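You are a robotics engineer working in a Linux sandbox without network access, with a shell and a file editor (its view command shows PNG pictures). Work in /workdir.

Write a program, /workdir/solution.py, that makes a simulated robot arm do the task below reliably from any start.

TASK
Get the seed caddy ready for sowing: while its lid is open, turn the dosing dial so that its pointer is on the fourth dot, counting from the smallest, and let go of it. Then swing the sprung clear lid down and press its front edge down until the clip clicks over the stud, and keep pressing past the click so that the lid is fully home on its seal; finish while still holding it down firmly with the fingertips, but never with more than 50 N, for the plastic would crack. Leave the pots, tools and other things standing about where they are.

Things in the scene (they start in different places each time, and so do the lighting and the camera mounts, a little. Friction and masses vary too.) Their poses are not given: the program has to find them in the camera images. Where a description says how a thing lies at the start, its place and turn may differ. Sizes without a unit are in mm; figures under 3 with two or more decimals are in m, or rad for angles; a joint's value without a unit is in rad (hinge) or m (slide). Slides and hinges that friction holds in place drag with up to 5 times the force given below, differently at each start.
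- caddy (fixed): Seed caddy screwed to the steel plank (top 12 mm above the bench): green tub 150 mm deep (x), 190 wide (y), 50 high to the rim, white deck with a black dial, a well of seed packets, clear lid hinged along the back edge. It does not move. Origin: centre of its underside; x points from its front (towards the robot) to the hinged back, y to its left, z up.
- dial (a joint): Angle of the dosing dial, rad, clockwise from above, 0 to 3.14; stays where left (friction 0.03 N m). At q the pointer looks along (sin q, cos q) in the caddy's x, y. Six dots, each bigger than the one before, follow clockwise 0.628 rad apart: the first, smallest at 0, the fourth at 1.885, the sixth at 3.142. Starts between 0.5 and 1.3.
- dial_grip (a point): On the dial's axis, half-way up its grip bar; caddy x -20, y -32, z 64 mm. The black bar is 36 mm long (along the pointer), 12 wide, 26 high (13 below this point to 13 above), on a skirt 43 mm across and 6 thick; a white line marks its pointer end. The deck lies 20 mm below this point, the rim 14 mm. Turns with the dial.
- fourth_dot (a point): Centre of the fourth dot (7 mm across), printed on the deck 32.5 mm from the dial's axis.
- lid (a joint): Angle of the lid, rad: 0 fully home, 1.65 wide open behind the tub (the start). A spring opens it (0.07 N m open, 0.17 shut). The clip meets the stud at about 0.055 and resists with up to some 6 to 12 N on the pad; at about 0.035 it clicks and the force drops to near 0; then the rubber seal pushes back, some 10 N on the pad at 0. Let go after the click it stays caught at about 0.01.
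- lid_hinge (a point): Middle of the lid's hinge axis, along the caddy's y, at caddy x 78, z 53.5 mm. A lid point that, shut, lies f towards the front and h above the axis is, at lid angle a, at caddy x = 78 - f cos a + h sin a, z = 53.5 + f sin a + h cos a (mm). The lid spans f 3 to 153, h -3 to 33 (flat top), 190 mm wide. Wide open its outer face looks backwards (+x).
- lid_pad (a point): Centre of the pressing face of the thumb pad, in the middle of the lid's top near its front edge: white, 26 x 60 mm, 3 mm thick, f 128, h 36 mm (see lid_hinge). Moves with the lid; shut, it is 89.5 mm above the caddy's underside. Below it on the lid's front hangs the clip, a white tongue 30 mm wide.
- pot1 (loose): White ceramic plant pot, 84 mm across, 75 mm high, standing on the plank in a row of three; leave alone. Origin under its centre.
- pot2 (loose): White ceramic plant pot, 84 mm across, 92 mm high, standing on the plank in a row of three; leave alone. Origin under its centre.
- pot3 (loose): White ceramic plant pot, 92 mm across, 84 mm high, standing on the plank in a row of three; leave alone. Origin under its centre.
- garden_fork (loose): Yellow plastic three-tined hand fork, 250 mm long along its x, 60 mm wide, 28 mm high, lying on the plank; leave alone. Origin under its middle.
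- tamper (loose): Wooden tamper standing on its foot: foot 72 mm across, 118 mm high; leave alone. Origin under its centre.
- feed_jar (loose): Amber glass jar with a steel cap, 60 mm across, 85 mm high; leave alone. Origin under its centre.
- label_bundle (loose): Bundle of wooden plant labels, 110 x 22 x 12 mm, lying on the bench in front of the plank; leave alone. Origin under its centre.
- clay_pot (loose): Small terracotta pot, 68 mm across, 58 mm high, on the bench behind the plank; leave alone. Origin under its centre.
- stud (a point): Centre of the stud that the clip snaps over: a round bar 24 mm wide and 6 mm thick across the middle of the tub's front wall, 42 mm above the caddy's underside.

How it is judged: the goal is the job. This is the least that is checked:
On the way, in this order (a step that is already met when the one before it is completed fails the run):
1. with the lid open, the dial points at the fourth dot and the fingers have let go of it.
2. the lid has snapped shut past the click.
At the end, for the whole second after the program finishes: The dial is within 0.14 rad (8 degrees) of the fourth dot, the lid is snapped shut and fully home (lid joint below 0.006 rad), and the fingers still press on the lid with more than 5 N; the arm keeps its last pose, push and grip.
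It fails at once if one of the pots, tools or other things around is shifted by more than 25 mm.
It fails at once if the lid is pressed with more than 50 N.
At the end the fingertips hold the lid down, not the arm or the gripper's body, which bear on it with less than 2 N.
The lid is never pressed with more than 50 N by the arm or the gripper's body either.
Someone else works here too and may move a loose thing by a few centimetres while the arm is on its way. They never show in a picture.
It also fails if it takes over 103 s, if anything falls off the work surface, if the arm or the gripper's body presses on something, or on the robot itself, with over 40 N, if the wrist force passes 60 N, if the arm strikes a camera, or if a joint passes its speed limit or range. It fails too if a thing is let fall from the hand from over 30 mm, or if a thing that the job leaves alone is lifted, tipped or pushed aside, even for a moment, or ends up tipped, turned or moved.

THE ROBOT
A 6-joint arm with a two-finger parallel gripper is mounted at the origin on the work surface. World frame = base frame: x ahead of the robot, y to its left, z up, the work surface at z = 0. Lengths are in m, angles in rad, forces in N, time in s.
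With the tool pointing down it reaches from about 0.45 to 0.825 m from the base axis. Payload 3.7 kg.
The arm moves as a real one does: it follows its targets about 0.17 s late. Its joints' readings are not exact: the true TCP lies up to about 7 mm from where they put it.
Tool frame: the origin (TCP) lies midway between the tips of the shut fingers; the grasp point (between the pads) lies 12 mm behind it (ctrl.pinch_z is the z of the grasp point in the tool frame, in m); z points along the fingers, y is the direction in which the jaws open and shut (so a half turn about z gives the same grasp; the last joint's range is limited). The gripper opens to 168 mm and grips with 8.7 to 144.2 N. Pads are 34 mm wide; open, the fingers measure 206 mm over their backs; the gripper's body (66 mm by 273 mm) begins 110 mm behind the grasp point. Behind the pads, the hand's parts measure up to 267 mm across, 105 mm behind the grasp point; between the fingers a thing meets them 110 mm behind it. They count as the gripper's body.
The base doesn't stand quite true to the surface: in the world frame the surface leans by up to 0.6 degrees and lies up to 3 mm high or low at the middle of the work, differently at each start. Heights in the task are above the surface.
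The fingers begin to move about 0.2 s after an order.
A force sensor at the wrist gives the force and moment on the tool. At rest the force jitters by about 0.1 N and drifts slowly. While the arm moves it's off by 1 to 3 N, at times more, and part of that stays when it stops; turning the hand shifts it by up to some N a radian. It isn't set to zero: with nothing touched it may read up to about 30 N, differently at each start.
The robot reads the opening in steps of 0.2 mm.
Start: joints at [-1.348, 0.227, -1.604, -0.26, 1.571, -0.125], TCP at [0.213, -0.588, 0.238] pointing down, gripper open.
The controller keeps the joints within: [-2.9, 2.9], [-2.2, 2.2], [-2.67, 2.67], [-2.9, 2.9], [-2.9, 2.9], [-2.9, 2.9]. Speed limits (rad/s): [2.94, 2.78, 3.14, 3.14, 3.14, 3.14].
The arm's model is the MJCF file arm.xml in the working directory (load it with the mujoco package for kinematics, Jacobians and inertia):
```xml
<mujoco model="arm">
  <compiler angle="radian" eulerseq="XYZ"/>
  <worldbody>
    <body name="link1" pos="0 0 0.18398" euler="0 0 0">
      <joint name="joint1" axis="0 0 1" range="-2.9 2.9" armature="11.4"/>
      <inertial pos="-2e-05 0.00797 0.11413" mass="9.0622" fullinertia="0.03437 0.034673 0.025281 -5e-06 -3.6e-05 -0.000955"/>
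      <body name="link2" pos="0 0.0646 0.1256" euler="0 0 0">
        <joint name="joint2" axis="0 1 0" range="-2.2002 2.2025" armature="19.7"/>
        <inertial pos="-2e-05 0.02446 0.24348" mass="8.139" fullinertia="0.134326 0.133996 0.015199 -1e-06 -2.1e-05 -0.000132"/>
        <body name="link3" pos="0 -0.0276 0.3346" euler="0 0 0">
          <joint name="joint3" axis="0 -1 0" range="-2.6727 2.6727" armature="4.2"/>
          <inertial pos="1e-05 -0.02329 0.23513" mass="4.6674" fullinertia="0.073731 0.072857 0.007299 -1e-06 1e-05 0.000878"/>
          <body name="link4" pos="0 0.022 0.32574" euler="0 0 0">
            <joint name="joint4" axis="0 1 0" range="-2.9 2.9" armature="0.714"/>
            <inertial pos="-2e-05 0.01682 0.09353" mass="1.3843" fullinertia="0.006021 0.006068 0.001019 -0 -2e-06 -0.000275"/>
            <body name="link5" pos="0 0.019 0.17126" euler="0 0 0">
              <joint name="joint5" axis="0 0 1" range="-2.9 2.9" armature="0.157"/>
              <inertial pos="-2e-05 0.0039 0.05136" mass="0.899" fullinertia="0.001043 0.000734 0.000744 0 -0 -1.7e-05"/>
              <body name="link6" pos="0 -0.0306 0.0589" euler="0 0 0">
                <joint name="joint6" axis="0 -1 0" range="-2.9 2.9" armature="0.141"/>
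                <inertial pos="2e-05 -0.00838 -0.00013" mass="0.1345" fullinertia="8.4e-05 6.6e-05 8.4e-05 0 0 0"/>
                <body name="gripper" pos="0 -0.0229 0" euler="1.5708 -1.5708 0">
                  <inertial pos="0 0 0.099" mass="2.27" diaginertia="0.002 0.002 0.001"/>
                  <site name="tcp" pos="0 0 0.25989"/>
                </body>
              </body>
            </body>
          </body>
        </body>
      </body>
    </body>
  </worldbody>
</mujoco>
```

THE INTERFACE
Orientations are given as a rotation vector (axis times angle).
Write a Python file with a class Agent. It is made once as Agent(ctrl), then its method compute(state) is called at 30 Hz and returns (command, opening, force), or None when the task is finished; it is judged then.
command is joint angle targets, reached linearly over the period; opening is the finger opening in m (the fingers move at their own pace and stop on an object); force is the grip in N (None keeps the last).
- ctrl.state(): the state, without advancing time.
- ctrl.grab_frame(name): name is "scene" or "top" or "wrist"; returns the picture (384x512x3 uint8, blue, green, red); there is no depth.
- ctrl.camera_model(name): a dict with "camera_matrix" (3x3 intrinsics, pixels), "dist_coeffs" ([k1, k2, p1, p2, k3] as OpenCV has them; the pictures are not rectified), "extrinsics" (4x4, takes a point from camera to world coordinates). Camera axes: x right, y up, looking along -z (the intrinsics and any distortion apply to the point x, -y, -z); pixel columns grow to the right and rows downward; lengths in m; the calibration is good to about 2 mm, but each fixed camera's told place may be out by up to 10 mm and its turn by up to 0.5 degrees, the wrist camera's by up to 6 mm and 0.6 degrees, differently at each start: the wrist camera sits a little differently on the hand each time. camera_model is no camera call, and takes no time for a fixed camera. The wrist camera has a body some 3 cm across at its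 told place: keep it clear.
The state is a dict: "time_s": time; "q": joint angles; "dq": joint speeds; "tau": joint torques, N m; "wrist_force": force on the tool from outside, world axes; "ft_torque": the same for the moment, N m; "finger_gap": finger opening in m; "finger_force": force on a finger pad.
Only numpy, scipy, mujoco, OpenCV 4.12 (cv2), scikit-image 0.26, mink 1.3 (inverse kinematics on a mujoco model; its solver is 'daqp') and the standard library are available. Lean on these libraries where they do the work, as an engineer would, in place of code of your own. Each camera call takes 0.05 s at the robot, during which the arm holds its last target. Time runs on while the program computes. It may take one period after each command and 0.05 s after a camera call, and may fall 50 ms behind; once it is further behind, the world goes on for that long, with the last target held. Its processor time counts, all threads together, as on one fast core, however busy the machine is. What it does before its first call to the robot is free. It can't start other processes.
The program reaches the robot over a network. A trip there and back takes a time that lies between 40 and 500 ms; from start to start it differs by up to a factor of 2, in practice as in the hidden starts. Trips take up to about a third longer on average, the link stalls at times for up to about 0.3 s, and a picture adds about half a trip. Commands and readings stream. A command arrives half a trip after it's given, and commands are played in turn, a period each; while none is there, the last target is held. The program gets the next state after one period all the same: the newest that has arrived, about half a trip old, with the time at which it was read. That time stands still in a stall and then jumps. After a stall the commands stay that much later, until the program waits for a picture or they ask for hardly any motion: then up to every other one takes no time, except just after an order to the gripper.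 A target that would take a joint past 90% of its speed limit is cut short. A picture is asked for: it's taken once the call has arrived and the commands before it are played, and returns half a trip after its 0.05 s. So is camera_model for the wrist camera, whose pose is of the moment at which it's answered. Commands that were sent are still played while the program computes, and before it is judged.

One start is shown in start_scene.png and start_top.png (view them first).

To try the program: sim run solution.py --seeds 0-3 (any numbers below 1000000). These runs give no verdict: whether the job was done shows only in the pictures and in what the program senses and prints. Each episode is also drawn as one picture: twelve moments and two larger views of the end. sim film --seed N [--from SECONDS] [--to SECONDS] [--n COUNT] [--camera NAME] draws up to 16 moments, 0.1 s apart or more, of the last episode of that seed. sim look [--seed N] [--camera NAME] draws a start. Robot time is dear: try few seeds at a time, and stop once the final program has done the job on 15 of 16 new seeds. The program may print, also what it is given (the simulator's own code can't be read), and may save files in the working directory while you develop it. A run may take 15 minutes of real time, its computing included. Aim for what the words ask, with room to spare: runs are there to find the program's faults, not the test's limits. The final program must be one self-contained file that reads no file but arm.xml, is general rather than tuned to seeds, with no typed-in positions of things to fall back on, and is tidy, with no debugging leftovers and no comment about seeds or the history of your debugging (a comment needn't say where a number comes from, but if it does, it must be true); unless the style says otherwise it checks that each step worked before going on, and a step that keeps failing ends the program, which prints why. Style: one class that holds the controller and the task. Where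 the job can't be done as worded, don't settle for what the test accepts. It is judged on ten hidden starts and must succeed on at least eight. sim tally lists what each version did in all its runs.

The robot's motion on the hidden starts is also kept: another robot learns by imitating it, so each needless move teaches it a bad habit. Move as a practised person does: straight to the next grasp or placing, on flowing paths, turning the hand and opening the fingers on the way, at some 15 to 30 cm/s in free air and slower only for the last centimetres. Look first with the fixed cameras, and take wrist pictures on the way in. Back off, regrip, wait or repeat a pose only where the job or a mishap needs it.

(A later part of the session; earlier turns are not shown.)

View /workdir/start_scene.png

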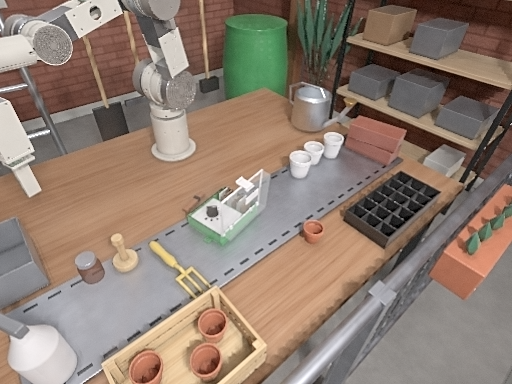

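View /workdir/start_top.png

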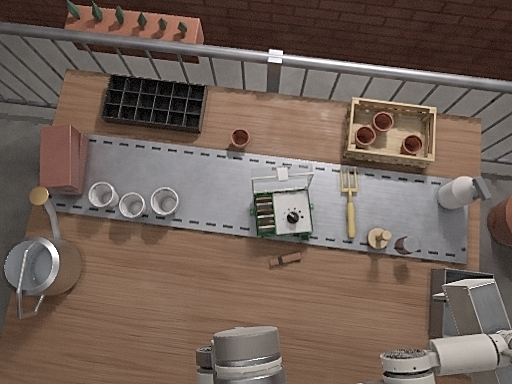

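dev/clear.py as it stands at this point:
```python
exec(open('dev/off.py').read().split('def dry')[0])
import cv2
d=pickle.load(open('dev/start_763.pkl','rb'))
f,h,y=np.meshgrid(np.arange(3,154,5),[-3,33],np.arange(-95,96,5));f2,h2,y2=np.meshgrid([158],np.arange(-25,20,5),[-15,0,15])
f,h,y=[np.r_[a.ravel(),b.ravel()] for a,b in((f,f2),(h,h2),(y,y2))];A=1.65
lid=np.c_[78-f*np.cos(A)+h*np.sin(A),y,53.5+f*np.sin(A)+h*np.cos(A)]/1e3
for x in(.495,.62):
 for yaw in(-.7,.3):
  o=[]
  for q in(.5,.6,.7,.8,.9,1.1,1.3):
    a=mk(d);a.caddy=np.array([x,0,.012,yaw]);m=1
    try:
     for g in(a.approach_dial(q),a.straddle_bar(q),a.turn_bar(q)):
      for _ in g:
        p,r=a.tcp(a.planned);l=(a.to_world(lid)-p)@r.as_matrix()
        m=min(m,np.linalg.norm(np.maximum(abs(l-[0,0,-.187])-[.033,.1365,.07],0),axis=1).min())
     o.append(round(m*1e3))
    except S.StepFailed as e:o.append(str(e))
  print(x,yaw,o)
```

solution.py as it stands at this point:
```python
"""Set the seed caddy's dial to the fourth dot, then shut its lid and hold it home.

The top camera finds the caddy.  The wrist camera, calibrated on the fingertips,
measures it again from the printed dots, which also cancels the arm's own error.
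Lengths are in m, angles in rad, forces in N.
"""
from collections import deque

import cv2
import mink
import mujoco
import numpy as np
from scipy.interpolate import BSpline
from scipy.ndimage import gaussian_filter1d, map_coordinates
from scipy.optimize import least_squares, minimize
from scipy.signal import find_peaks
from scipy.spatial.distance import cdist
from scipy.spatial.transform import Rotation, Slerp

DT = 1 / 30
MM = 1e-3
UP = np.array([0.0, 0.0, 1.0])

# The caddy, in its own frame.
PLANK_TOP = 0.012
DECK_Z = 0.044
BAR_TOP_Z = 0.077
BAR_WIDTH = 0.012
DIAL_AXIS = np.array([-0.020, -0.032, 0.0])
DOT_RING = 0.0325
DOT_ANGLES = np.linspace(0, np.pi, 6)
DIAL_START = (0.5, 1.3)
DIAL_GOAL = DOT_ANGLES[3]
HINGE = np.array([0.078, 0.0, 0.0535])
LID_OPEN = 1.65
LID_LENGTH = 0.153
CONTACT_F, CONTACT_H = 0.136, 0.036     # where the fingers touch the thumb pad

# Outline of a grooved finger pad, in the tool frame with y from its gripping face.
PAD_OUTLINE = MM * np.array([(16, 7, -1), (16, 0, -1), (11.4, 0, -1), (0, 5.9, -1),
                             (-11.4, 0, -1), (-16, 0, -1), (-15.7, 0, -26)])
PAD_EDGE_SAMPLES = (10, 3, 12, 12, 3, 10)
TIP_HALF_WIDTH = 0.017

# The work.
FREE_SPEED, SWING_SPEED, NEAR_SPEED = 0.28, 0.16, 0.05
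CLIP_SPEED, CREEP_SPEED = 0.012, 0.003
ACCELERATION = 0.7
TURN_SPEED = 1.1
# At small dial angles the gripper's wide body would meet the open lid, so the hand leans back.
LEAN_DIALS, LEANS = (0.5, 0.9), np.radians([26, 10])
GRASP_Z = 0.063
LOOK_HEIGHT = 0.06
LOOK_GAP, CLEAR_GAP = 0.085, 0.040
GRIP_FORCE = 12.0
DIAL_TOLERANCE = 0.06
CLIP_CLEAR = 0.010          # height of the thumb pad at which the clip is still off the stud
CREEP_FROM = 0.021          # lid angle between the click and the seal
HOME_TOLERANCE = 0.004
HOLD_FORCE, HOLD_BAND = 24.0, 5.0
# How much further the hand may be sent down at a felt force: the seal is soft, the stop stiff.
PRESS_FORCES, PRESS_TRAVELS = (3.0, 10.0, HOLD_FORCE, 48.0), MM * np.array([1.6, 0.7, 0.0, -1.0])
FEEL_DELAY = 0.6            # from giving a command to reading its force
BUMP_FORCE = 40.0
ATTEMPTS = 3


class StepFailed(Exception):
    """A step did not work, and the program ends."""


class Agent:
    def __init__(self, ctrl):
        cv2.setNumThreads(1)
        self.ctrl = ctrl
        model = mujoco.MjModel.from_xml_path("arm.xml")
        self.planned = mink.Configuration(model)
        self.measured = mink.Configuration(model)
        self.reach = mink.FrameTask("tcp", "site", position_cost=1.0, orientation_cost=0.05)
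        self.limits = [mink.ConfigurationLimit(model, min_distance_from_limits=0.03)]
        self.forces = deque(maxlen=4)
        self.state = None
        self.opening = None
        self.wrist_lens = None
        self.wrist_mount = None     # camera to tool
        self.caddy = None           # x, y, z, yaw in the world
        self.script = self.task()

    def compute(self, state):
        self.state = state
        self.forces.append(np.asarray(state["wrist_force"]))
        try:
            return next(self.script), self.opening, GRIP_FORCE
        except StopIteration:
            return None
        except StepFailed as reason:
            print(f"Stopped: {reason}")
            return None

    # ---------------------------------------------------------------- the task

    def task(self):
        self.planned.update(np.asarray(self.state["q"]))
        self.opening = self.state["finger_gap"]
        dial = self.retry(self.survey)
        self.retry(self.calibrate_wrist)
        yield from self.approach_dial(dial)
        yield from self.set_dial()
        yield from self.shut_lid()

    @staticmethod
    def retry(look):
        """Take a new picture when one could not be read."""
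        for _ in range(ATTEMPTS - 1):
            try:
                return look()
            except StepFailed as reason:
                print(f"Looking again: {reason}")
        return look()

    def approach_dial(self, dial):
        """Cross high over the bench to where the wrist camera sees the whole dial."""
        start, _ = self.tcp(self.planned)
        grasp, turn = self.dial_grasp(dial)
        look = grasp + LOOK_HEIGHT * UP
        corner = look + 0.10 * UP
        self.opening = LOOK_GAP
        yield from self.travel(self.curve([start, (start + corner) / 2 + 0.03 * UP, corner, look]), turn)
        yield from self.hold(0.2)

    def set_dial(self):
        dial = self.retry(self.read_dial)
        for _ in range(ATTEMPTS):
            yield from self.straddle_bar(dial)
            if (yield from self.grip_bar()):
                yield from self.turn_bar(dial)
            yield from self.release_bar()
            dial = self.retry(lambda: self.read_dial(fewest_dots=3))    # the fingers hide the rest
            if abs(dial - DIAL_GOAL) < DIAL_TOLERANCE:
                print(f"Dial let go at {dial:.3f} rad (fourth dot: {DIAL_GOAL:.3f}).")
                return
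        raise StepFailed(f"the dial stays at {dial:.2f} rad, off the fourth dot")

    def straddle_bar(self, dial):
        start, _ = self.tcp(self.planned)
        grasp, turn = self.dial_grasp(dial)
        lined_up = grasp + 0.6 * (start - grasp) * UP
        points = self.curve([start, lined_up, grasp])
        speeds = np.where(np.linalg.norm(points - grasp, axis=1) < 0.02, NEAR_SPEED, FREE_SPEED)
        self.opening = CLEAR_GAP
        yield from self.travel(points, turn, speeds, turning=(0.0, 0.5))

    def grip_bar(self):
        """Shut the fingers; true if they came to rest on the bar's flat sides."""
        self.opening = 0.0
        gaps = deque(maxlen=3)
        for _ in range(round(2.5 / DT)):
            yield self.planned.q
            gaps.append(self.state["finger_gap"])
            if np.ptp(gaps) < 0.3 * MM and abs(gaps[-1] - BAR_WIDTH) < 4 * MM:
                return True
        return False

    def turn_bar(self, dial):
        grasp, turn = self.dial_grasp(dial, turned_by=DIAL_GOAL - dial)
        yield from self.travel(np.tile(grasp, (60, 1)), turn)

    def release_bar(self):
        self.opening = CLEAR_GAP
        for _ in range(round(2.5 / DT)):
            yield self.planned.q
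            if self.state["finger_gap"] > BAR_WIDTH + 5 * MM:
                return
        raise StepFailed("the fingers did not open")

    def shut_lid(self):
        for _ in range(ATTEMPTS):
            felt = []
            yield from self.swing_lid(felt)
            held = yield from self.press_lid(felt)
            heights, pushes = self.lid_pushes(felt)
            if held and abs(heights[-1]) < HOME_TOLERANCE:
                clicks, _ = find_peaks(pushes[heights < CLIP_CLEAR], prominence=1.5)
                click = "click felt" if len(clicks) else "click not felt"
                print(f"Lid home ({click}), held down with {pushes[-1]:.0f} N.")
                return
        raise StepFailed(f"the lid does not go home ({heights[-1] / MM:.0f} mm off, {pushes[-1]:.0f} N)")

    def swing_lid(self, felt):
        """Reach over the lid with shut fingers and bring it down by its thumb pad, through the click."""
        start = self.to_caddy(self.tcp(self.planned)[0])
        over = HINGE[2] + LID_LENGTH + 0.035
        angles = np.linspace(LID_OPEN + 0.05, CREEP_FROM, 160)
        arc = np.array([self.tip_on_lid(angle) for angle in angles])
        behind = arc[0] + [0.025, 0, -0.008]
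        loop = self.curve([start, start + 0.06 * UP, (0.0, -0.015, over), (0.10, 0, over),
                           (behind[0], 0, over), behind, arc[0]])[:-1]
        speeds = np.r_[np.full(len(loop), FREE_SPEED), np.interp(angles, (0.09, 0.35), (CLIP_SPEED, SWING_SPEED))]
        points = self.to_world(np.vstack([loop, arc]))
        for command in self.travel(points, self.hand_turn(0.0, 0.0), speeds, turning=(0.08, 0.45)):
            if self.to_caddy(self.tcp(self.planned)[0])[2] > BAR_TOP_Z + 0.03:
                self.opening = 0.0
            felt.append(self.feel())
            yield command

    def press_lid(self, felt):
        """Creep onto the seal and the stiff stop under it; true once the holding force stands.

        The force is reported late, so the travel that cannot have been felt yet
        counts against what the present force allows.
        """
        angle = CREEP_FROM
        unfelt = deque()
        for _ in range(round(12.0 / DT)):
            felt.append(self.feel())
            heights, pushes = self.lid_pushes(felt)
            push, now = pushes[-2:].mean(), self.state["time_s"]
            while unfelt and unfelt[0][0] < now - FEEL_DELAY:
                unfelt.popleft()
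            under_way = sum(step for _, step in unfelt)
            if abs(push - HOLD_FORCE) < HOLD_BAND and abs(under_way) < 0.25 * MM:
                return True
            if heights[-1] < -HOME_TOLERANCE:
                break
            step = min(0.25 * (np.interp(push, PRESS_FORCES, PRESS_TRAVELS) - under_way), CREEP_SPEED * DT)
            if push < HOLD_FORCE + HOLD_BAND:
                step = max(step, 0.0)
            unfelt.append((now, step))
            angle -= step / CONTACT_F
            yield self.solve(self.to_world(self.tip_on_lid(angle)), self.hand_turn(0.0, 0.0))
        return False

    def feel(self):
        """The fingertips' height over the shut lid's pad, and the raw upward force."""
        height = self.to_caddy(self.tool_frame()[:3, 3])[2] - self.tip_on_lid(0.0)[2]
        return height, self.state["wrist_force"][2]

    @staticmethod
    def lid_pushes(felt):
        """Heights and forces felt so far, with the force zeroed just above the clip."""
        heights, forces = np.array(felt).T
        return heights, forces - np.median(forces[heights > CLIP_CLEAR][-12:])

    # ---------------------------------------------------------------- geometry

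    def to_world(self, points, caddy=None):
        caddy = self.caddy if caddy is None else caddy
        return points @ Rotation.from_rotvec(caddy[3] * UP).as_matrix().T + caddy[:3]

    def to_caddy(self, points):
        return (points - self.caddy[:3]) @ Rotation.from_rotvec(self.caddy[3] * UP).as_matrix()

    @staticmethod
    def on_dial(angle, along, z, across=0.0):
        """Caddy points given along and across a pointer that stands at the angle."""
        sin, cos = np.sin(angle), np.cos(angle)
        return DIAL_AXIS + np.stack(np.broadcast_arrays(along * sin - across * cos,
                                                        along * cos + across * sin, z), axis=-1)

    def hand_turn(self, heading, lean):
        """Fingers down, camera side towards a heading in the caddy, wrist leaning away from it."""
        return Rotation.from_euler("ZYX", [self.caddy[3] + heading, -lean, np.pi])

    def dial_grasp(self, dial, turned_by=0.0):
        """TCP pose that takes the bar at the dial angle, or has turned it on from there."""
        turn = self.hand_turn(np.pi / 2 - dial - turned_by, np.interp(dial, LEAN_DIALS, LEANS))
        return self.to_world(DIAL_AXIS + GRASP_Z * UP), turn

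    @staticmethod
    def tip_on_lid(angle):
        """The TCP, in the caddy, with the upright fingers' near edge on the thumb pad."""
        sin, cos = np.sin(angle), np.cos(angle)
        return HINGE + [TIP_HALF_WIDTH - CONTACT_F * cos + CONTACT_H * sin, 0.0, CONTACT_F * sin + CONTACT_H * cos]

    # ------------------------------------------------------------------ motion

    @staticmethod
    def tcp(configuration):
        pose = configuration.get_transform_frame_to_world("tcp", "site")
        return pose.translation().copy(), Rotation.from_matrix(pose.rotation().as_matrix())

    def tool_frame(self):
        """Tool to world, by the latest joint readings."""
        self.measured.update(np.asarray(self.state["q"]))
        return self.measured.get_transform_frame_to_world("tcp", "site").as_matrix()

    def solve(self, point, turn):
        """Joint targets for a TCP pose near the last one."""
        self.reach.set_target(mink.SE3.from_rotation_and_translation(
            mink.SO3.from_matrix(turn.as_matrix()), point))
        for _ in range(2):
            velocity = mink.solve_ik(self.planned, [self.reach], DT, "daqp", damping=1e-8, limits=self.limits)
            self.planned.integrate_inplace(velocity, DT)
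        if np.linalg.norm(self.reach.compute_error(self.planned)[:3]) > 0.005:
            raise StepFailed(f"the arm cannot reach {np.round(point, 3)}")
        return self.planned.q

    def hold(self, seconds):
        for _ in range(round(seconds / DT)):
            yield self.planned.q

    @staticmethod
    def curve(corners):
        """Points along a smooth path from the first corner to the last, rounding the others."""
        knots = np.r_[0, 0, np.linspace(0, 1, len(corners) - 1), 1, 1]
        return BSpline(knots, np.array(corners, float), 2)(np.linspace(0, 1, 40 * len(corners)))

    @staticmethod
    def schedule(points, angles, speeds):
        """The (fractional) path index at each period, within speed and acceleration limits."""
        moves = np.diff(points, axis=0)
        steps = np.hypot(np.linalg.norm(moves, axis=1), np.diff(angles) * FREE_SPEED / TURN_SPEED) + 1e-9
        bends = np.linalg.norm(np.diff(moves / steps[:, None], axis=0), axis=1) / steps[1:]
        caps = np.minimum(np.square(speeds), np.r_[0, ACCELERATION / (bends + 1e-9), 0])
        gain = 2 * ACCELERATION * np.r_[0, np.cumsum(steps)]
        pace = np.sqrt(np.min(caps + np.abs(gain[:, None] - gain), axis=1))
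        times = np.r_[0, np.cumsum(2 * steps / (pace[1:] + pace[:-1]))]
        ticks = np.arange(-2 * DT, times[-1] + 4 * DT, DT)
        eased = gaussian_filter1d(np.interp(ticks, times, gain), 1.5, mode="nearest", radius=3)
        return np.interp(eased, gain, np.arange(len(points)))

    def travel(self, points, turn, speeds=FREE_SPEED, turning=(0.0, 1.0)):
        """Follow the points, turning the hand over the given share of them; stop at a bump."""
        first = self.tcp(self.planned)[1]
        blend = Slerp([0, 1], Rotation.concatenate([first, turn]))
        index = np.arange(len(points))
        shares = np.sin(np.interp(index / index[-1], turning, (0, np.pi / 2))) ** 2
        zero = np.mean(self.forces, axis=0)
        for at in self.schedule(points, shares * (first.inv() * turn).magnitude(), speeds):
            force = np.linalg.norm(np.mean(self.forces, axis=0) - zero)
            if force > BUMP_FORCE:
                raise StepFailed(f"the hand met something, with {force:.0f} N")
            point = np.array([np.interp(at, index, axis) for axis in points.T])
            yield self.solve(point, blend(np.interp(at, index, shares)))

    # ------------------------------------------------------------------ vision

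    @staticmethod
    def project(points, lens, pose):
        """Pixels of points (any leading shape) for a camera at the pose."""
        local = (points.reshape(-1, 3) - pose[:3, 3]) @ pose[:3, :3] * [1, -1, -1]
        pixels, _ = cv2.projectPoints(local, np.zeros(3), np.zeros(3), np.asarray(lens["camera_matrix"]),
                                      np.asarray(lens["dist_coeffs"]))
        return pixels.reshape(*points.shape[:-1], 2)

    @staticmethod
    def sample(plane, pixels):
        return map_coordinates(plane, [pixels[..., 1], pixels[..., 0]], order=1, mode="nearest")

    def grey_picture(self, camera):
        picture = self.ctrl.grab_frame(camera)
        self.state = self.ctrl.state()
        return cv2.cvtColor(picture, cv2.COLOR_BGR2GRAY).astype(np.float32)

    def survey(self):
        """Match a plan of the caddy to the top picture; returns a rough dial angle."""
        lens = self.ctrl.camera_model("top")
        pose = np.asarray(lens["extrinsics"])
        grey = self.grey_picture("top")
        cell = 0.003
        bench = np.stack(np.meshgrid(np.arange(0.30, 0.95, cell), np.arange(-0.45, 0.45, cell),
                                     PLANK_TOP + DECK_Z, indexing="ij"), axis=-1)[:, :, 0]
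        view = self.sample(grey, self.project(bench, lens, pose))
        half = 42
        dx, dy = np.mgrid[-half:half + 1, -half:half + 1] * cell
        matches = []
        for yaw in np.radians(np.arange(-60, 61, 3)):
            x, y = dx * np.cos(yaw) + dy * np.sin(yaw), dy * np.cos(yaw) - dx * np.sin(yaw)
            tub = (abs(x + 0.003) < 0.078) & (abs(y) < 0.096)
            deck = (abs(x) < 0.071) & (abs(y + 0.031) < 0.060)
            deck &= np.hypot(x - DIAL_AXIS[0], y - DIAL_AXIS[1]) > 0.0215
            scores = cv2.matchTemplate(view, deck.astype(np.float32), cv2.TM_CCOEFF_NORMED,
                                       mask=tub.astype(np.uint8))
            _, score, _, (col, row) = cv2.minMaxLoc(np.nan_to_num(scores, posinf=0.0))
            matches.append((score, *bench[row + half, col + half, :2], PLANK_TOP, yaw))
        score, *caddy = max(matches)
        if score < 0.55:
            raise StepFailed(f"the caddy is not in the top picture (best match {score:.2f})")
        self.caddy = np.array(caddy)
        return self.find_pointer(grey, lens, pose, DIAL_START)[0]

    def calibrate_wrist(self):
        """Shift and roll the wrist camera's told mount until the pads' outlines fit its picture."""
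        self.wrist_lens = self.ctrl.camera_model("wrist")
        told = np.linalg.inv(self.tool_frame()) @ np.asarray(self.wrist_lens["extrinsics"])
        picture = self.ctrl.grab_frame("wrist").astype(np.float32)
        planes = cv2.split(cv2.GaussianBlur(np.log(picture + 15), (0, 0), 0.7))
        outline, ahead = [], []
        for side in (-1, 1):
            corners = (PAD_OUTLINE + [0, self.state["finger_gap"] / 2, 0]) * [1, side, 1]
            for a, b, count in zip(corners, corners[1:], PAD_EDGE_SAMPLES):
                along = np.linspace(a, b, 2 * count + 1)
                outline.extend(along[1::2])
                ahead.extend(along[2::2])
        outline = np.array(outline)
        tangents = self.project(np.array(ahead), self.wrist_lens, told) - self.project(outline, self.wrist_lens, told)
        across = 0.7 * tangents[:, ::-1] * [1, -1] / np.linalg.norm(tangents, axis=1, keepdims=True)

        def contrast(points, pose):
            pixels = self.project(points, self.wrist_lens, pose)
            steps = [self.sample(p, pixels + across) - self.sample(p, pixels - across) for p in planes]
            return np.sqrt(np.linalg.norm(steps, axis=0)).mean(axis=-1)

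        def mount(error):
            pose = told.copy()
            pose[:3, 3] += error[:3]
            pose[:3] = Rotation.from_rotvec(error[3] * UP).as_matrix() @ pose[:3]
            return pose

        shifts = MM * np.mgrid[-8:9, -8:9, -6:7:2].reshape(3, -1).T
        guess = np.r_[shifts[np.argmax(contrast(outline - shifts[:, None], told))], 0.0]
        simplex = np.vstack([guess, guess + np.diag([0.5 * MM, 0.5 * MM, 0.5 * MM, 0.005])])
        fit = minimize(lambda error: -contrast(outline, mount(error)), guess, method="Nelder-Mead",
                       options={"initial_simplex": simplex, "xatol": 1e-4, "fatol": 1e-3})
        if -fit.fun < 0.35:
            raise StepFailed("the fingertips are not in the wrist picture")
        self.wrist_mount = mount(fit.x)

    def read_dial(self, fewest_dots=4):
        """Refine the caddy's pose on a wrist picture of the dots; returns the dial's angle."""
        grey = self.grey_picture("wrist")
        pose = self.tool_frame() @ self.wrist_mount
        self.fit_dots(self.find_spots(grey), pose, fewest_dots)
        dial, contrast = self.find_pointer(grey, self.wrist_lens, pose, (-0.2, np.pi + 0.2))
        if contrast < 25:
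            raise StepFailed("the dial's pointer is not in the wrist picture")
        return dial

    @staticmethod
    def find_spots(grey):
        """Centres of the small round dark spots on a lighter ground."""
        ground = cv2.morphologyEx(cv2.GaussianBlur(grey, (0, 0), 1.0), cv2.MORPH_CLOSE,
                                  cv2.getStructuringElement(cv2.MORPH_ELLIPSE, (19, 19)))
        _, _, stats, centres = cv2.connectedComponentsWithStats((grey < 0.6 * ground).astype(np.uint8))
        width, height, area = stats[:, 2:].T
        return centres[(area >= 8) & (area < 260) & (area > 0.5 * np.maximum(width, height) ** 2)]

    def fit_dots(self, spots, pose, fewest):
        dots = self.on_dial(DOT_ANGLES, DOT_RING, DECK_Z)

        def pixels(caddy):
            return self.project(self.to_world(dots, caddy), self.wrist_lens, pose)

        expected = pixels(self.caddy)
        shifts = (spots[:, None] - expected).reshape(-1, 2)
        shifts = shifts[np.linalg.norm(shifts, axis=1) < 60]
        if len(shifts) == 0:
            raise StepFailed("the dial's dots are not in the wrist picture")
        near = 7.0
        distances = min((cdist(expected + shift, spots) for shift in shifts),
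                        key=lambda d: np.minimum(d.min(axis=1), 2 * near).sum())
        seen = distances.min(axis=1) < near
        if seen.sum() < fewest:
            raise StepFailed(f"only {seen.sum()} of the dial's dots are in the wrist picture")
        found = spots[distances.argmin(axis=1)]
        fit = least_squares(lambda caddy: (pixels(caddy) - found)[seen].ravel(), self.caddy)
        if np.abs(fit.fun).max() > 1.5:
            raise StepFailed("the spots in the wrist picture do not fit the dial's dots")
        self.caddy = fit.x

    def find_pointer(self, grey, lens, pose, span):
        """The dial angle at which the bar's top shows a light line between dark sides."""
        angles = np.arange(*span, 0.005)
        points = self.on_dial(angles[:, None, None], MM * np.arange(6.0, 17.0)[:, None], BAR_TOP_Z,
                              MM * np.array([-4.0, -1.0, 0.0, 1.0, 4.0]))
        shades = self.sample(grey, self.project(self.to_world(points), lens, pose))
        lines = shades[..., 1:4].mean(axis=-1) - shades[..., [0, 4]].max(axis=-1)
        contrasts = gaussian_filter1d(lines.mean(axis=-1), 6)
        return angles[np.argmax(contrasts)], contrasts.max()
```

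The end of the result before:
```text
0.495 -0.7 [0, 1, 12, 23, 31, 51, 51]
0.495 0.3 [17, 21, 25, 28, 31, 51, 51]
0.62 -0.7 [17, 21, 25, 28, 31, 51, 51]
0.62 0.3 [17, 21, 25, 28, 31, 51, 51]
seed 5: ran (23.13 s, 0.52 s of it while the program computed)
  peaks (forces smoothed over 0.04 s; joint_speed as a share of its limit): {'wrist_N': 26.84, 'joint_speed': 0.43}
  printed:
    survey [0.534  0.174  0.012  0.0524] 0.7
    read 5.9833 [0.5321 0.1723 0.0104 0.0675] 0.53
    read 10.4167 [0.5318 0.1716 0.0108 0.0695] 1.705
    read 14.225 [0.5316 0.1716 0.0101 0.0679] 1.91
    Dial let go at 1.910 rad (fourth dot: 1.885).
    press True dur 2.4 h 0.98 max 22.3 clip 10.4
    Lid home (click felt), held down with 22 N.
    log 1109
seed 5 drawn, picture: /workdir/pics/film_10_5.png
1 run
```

```bash
cd /workdir; sed -i 's/for x in(.495,.62)/for x in(.50,.51,.52,.53)/; s/for yaw in(-.7,.3)/for yaw in(-.65,-.5,-.3)/; s/for q in(.5,.6,.7,.8,.9,1.1,1.3)/for q in(.5,.6,.7)/; s/m=min(m,\(.*\))$/e=\1;m=min(m,e)/; s/o.append(round(m\*1e3))/o.append((round(m*1e3),round(e*1e3)))/; s/,a.turn_bar(q))/)/' dev/clear.py; python dev/clear.py
```

```text
0.5 -0.65 [(0, 0), (4, 4), (14, 14)]
0.5 -0.5 [(4, 4), (10, 10), (18, 18)]
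0.5 -0.3 [(15, 15), (19, 19), (25, 25)]
0.51 -0.65 [(0, 0), (8, 8), (19, 19)]
0.51 -0.5 [(7, 7), (14, 14), (23, 23)]
0.51 -0.3 [(17, 17), (21, 21), (25, 25)]
0.52 -0.65 [(4, 4), (13, 13), (24, 24)]
0.52 -0.5 [(11, 11), (18, 18), (25, 25)]
0.52 -0.3 [(17, 17), (21, 21), (25, 25)]
0.53 -0.65 [(9, 9), (19, 19), (25, 25)]
0.53 -0.5 [(16, 16), (21, 21), (25, 25)]
0.53 -0.3 [(17, 17), (21, 21), (25, 25)]
```

```bash
cd /workdir; python - <<'E'
s=open('solution.py').read()
s=s.replace("CONTACT_H * sin, 0.0, CONTACT_F","CONTACT_H * sin, 0.0,\n                        CONTACT_F")
open('solution.py','w').write(s)
E
sed -n 20,70p solution.py; sim run solution.py --seeds 100-107 | grep -v printed
```

```text
DT = 1 / 30
MM = 1e-3
UP = np.array([0.0, 0.0, 1.0])

# The caddy, in its own frame.
PLANK_TOP = 0.012
DECK_Z = 0.044
BAR_TOP_Z = 0.077
BAR_WIDTH = 0.012
DIAL_AXIS = np.array([-0.020, -0.032, 0.0])
DOT_RING = 0.0325
DOT_ANGLES = np.linspace(0, np.pi, 6)
DIAL_START = (0.5, 1.3)
DIAL_GOAL = DOT_ANGLES[3]
HINGE = np.array([0.078, 0.0, 0.0535])
LID_OPEN = 1.65
LID_LENGTH = 0.153
CONTACT_F, CONTACT_H = 0.136, 0.036     # where the fingers touch the thumb pad

# Outline of a grooved finger pad, in the tool frame with y from its gripping face.
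PAD_OUTLINE = MM * np.array([(16, 7, -1), (16, 0, -1), (11.4, 0, -1), (0, 5.9, -1),
                             (-11.4, 0, -1), (-16, 0, -1), (-15.7, 0, -26)])
PAD_EDGE_SAMPLES = (10, 3, 12, 12, 3, 10)
TIP_HALF_WIDTH = 0.017

# The work.
FREE_SPEED, SWING_SPEED, NEAR_SPEED = 0.28, 0.16, 0.05
CLIP_SPEED, CREEP_SPEED = 0.012, 0.003
ACCELERATION = 0.7
TURN_SPEED = 1.1
# At small dial angles the gripper's wide body would meet the open lid, so the hand leans back.
LEAN_DIALS, LEANS = (0.5, 0.9), np.radians([26, 10])
GRASP_Z = 0.063
LOOK_HEIGHT = 0.06
LOOK_GAP, CLEAR_GAP = 0.085, 0.040
GRIP_FORCE = 12.0
DIAL_TOLERANCE = 0.06
CLIP_CLEAR = 0.010          # height of the thumb pad at which the clip is still off the stud
CREEP_FROM = 0.021          # lid angle between the click and the seal
HOME_TOLERANCE = 0.004
HOLD_FORCE, HOLD_BAND = 24.0, 5.0
# How much further the hand may be sent down at a felt force: the seal is soft, the stop stiff.
PRESS_FORCES, PRESS_TRAVELS = (3.0, 10.0, HOLD_FORCE, 48.0), MM * np.array([1.6, 0.7, 0.0, -1.0])
FEEL_DELAY = 0.6            # from giving a command to reading its force
BUMP_FORCE = 40.0
ATTEMPTS = 3


class StepFailed(Exception):
    """A step did not work, and the program ends."""

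seed 100: ran (19.16 s, 0.47 s of it while the program computed)
  peaks (forces smoothed over 0.04 s; joint_speed as a share of its limit): {'wrist_N': 28.22, 'joint_speed': 0.43}
    Dial let go at 1.835 rad (fourth dot: 1.885).
    Lid home (click felt), held down with 20 N.
seed 101: ran (20.85 s, 0.47 s of it while the program computed)
  peaks (forces smoothed over 0.04 s; joint_speed as a share of its limit): {'wrist_N': 30.65, 'joint_speed': 0.46}
    Dial let go at 1.870 rad (fourth dot: 1.885).
    Lid home (click felt), held down with 20 N.
seed 102: ran (18.14 s, 0.47 s of it while the program computed)
  peaks (forces smoothed over 0.04 s; joint_speed as a share of its limit): {'wrist_N': 27.89, 'joint_speed': 0.39}
    Dial let go at 1.850 rad (fourth dot: 1.885).
    Lid home (click felt), held down with 23 N.
seed 103: ran (20.32 s, 0.41 s of it while the program computed)
  peaks (forces smoothed over 0.04 s; joint_speed as a share of its limit): {'wrist_N': 27.11, 'joint_speed': 0.42}
    Dial let go at 1.870 rad (fourth dot: 1.885).
    Lid home (click felt), held down with 20 N.
seed 104: ran (18.87 s, 0.34 s of it while the program computed)
  peaks (forces smoothed over 0.04 s; joint_speed as a share of its limit): {'wrist_N': 24.42, 'joint_speed': 0.43}
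    Dial let go at 1.865 rad (fourth dot: 1.885).
    Lid home (click felt), held down with 19 N.
seed 105: ran (19.22 s, 0.39 s of it while the program computed)
  peaks (forces smoothed over 0.04 s; joint_speed as a share of its limit): {'wrist_N': 24.26, 'joint_speed': 0.43}
    Dial let go at 1.860 rad (fourth dot: 1.885).
    Lid home (click felt), held down with 19 N.
seed 106: ran (18.32 s, 0.42 s of it while the program computed)
  peaks (forces smoothed over 0.04 s; joint_speed as a share of its limit): {'wrist_N': 26.05, 'joint_speed': 0.37}
    Dial let go at 1.930 rad (fourth dot: 1.885).
    Lid home (click felt), held down with 21 N.
seed 107: ran (21.22 s, 0.43 s of it while the program computed)
  peaks (forces smoothed over 0.04 s; joint_speed as a share of its limit): {'wrist_N': 28.11, 'joint_speed': 0.46}
    Dial let go at 1.870 rad (fourth dot: 1.885).
    Lid home (click felt), held down with 19 N.
seed 100 drawn, picture: /workdir/pics/film_18_100.png
seed 101 drawn, picture: /workdir/pics/film_18_101.png
seed 102 drawn, picture: /workdir/pics/film_18_102.png
seed 103 drawn, picture: /workdir/pics/film_18_103.png
seed 104 drawn, picture: /workdir/pics/film_18_104.png
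seed 105 drawn, picture: /workdir/pics/film_18_105.png
seed 106 drawn, picture: /workdir/pics/film_18_106.png
seed 107 drawn, picture: /workdir/pics/film_18_107.png
8 run
```

```bash
cd /workdir; sim run solution.py --seeds 108-115 | grep -v -e printed -e drawn; python - <<'E'
import cv2,glob
F=[cv2.imread(glob.glob(f'pics/film_*_{s}.png')[0]) for s in range(100,116)]
g=lambda C:cv2.vconcat([cv2.hconcat(C[i:i+4]) for i in(0,4,8,12)])
cv2.imwrite('/tmp/z.png',g([f[700:1040,120:540] for f in F]))
cv2.imwrite('/tmp/y.png',g([f[740:1040,660:1160] for f in F]))
E
sim tally
```

View /tmp/z.png

View /tmp/y.png

```text
seed 108: ran (19.37 s, 0.44 s of it while the program computed)
  peaks (forces smoothed over 0.04 s; joint_speed as a share of its limit): {'wrist_N': 24.37, 'joint_speed': 0.48}
    Dial let go at 1.885 rad (fourth dot: 1.885).
    Lid home (click felt), held down with 19 N.
seed 109: ran (18.36 s, 0.43 s of it while the program computed)
  peaks (forces smoothed over 0.04 s; joint_speed as a share of its limit): {'wrist_N': 18.2, 'joint_speed': 0.38}
    Stopped: the dial stays at 1.81 rad, off the fourth dot
seed 110: ran (20.29 s, 0.5 s of it while the program computed)
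  peaks (forces smoothed over 0.04 s; joint_speed as a share of its limit): {'wrist_N': 25.94, 'joint_speed': 0.5}
    Dial let go at 1.885 rad (fourth dot: 1.885).
    Lid home (click felt), held down with 20 N.
seed 111: ran (18.66 s, 0.46 s of it while the program computed)
  peaks (forces smoothed over 0.04 s; joint_speed as a share of its limit): {'wrist_N': 27.54, 'joint_speed': 0.38}
    Dial let go at 1.865 rad (fourth dot: 1.885).
    Lid home (click felt), held down with 19 N.
seed 112: ran (20.8 s, 0.38 s of it while the program computed)
  peaks (forces smoothed over 0.04 s; joint_speed as a share of its limit): {'wrist_N': 25.88, 'joint_speed': 0.49}
    Dial let go at 1.850 rad (fourth dot: 1.885).
    Lid home (click felt), held down with 20 N.
seed 113: ran (18.8 s, 0.44 s of it while the program computed)
  peaks (forces smoothed over 0.04 s; joint_speed as a share of its limit): {'wrist_N': 29.95, 'joint_speed': 0.39}
    Dial let go at 1.850 rad (fourth dot: 1.885).
    Lid home (click felt), held down with 22 N.
seed 114: ran (19.55 s, 0.42 s of it while the program computed)
  peaks (forces smoothed over 0.04 s; joint_speed as a share of its limit): {'wrist_N': 25.58, 'joint_speed': 0.43}
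    Dial let go at 1.855 rad (fourth dot: 1.885).
    Lid home (click felt), held down with 19 N.
seed 115: ran (19.95 s, 0.46 s of it while the program computed)
  peaks (forces smoothed over 0.04 s; joint_speed as a share of its limit): {'wrist_N': 26.42, 'joint_speed': 0.54}
    Dial let go at 1.865 rad (fourth dot: 1.885).
    Lid home (click felt), held down with 20 N.
8 run
version 1, dev/probe.py: 3 runs, on seeds 0-2; peak wrist force 0 N, highest fall 0 mm, largest shift of a thing to be left alone 0 mm
version 2, dev/run.py: 1 runs, on seeds 1; peak wrist force 31 N, highest fall 0 mm, largest shift of a thing to be left alone 0 mm
version 3, dev/run.py: 1 runs, on seeds 2; peak wrist force 52 N, highest fall 0 mm, largest shift of a thing to be left alone 0 mm
version 4, dev/run.py: 4 runs, on seeds 0-3; peak wrist force 27 N, highest fall 0 mm, largest shift of a thing to be left alone 0 mm
version 5, dev/run.py: 1 runs, on seeds 5; peak wrist force 27 N, highest fall 0 mm, largest shift of a thing to be left alone 0 mm
version 6, solution.py as it stands: 16 runs, on seeds 100-115; peak wrist force 31 N, highest fall 0 mm, largest shift of a thing to be left alone 0 mm
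```

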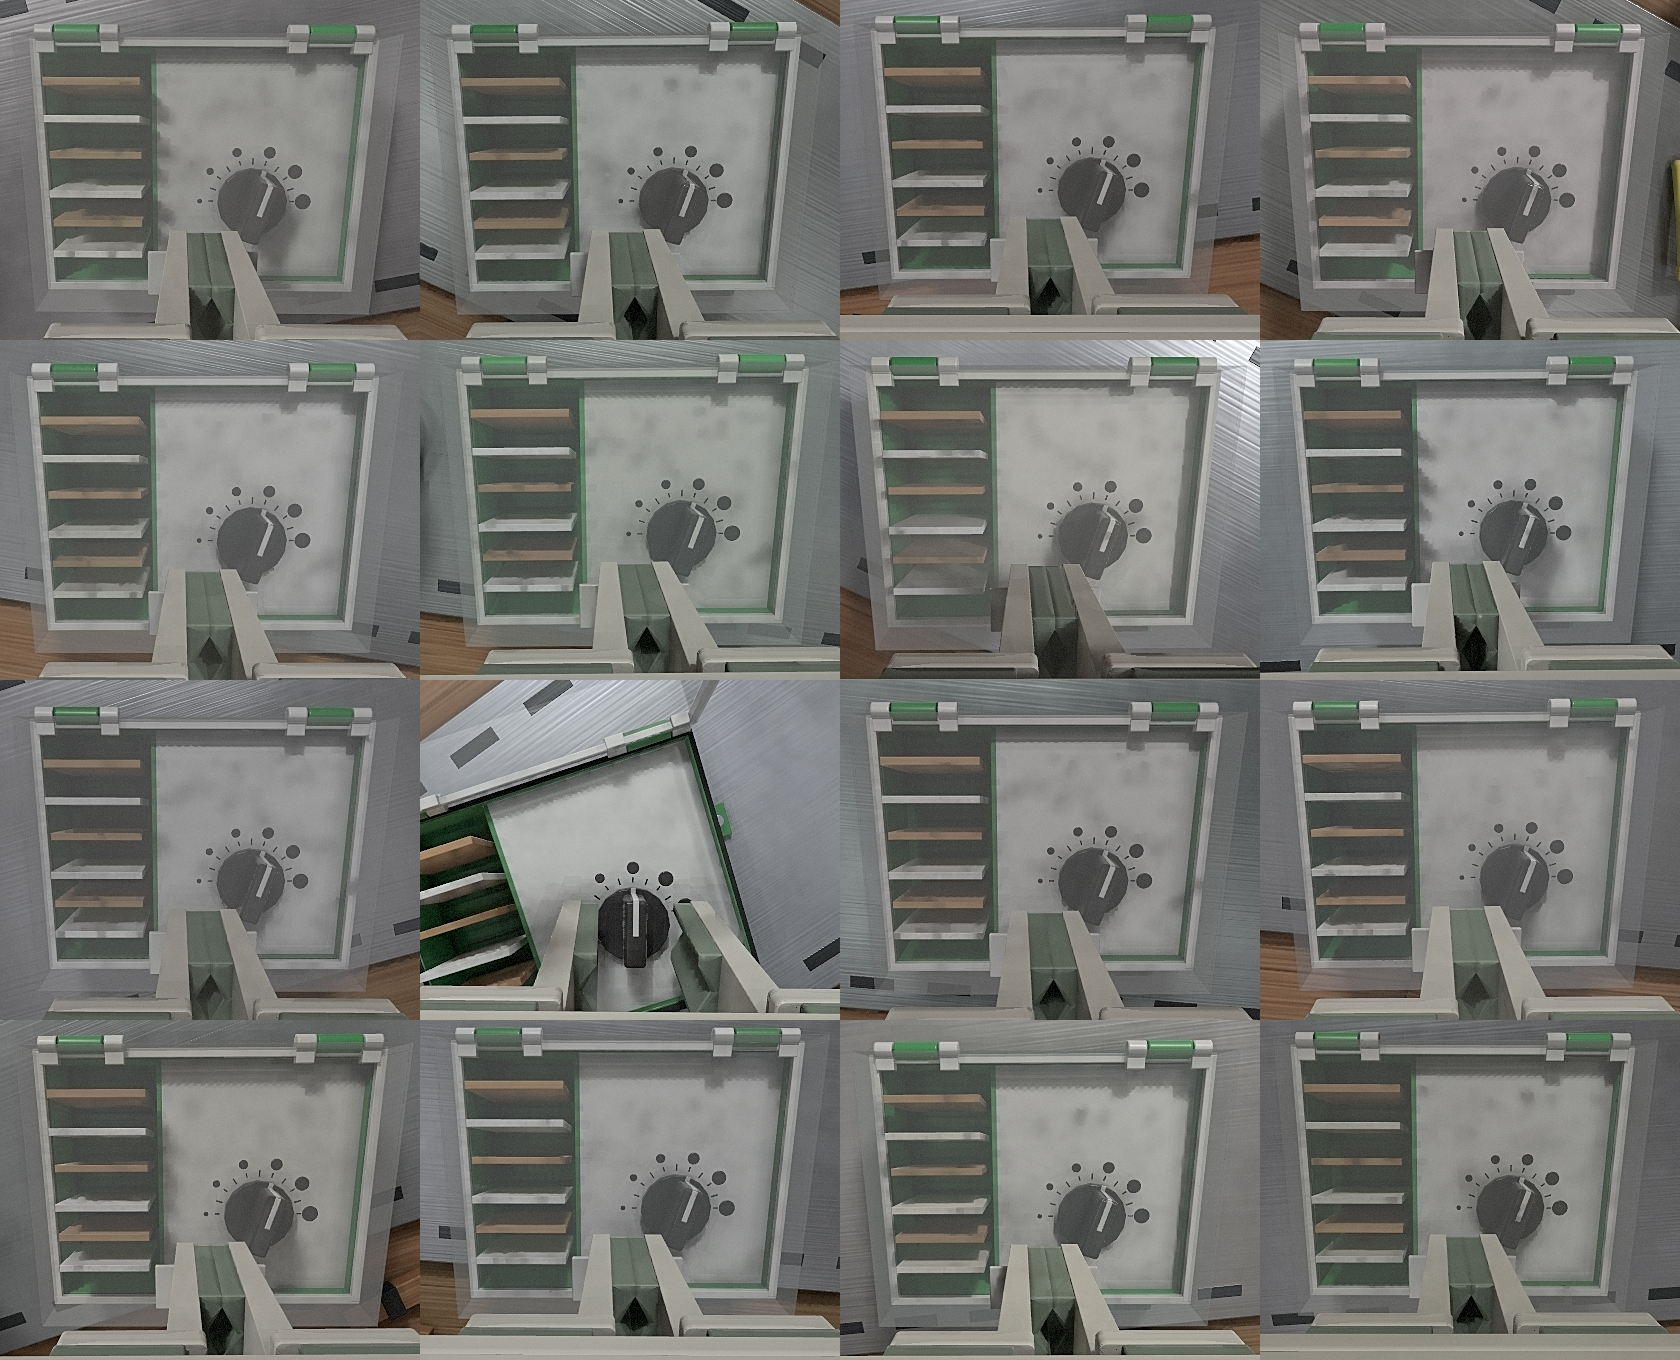

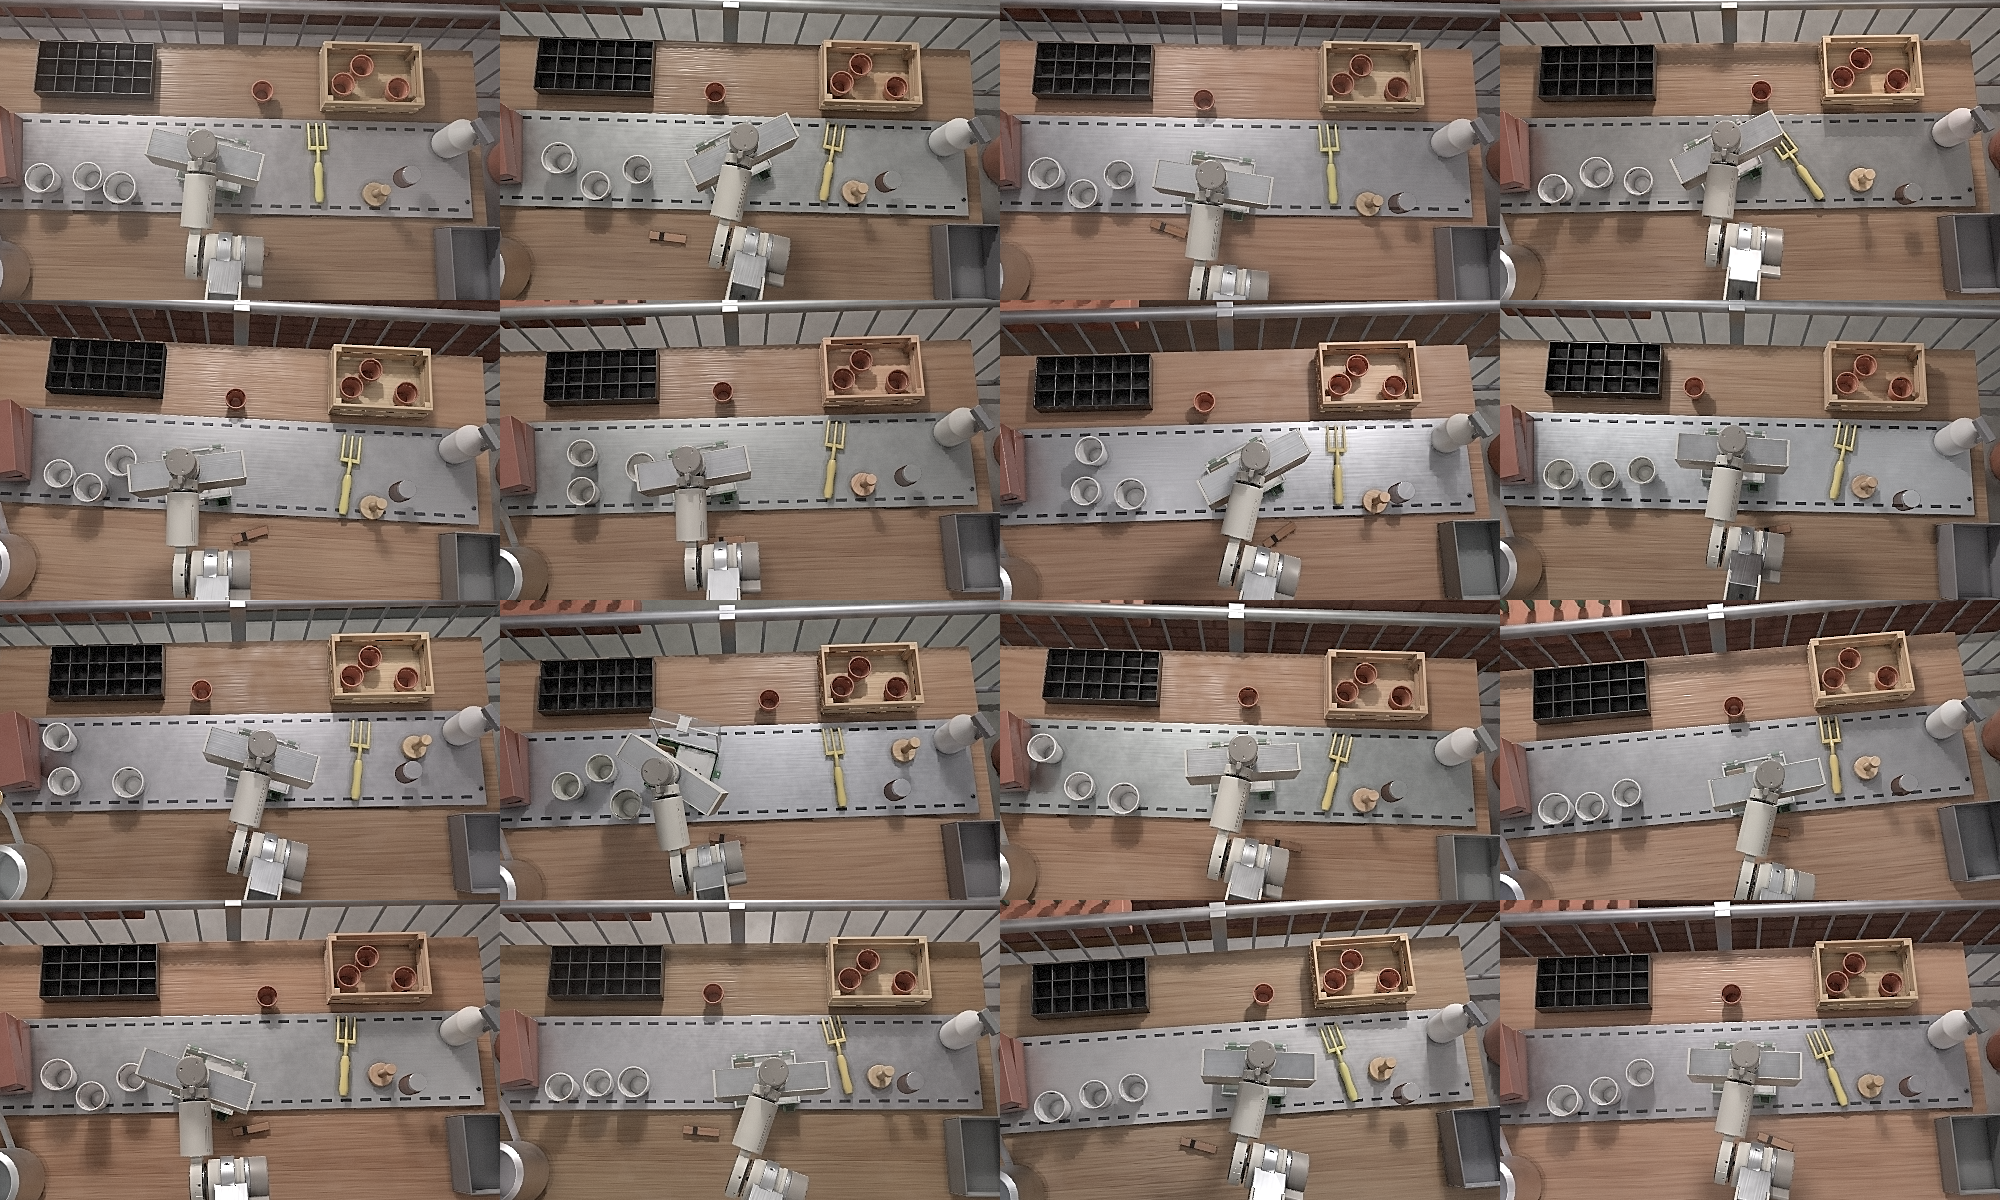

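```bash
cd /workdir; python - <<'E'
import cv2,glob,numpy as np
g=cv2.imread(glob.glob('pics/film_*_109.png')[0],0)[700:1040,120:540].astype(float)
def c(x,y):
    w=g[y-10:y+11,x-10:x+11];n,l,s,ce=cv2.connectedComponentsWithStats((w<90).astype('u1'));return ce[l[10,10]]+[x-10,y-10]
d3,d5=c(180,198),c(246,198)
R=np.arange(222,253);X=[]
for r in R:
    w=np.clip(g[r,209:224]-80,0,None);X.append((w*np.arange(209,224)).sum()/w.sum())
print('dot3-dot5 chord tilt',np.arctan2(*(d5-d3)[::-1]),'pointer line tilt',-np.polyfit(R,X,1)[0])
E
```

```text
dot3-dot5 chord tilt 0.010649442244502549 pointer line tilt 0.0023001820376030557
```

```bash
cd /workdir; sed -i 's/^DIAL_TOLERANCE = 0.06$/DIAL_TOLERANCE = 0.10       # allows for the coarser reading taken between the fingers/' solution.py; grep -n DIAL_TOL solution.py; sim run solution.py --seeds 109; cp $(ls -t pics/film_*_109.png | head -1) /tmp/z.png; sim tally | tail -2
```

View /tmp/z.png

```text
56:DIAL_TOLERANCE = 0.10       # allows for the coarser reading taken between the fingers
139:            if abs(dial - DIAL_GOAL) < DIAL_TOLERANCE:
seed 109: ran (21.77 s, 0.43 s of it while the program computed)
  peaks (forces smoothed over 0.04 s; joint_speed as a share of its limit): {'wrist_N': 26.97, 'joint_speed': 0.4}
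  printed:
    Dial let go at 1.810 rad (fourth dot: 1.885).
    Lid home (click felt), held down with 19 N.
seed 109 drawn, picture: /workdir/pics/film_27_109.png
1 run
version 6, solution.py: 16 runs, on seeds 100-115; peak wrist force 31 N, highest fall 0 mm, largest shift of a thing to be left alone 0 mm
version 7, solution.py as it stands: 1 runs, on seeds 109; peak wrist force 27 N, highest fall 0 mm, largest shift of a thing to be left alone 0 mm
```

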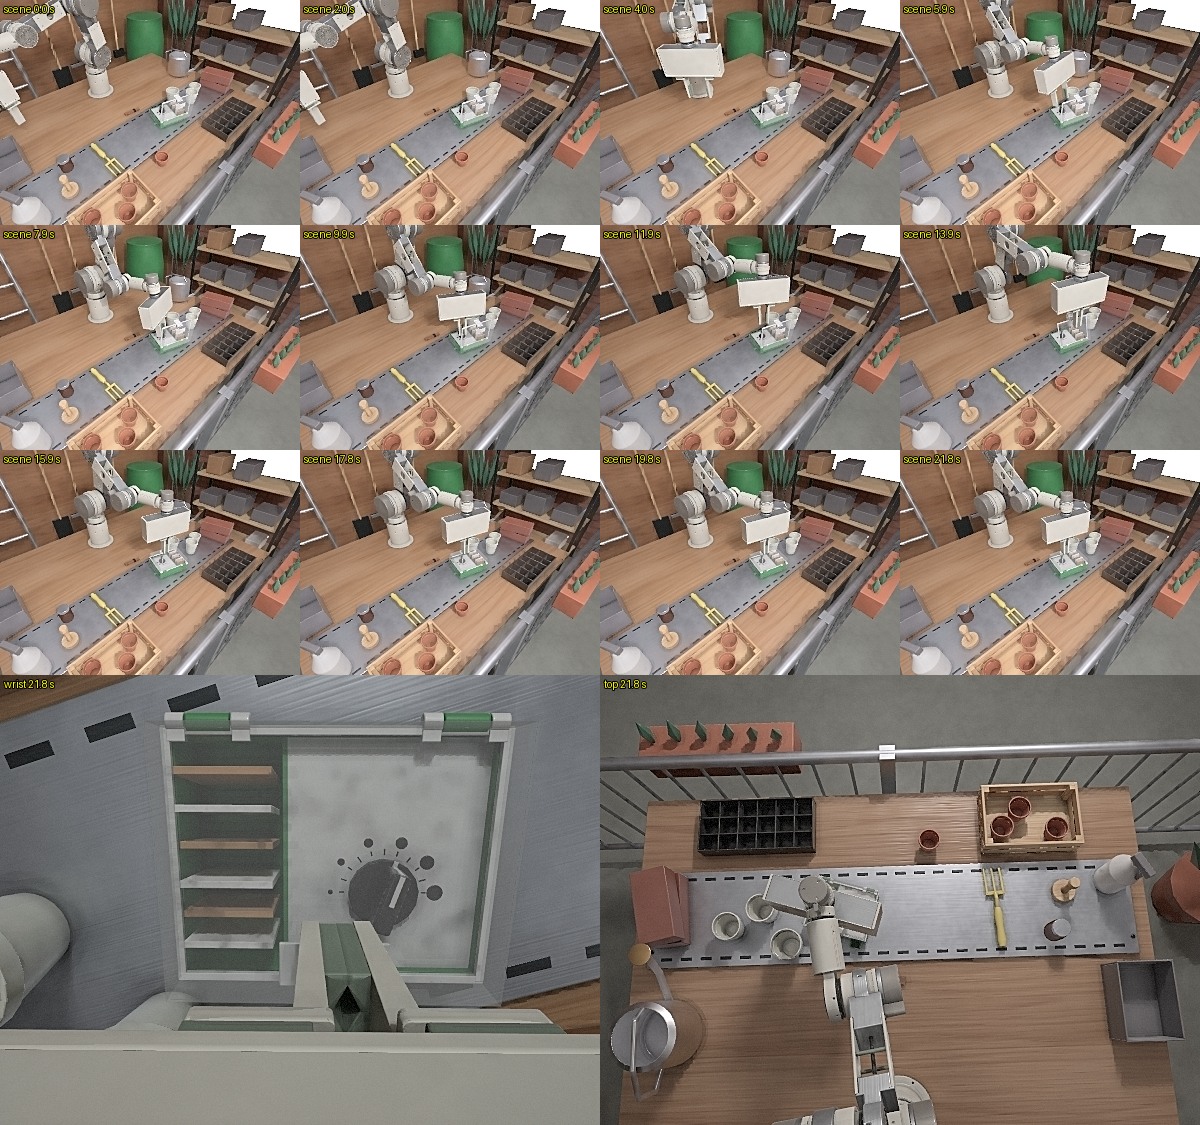

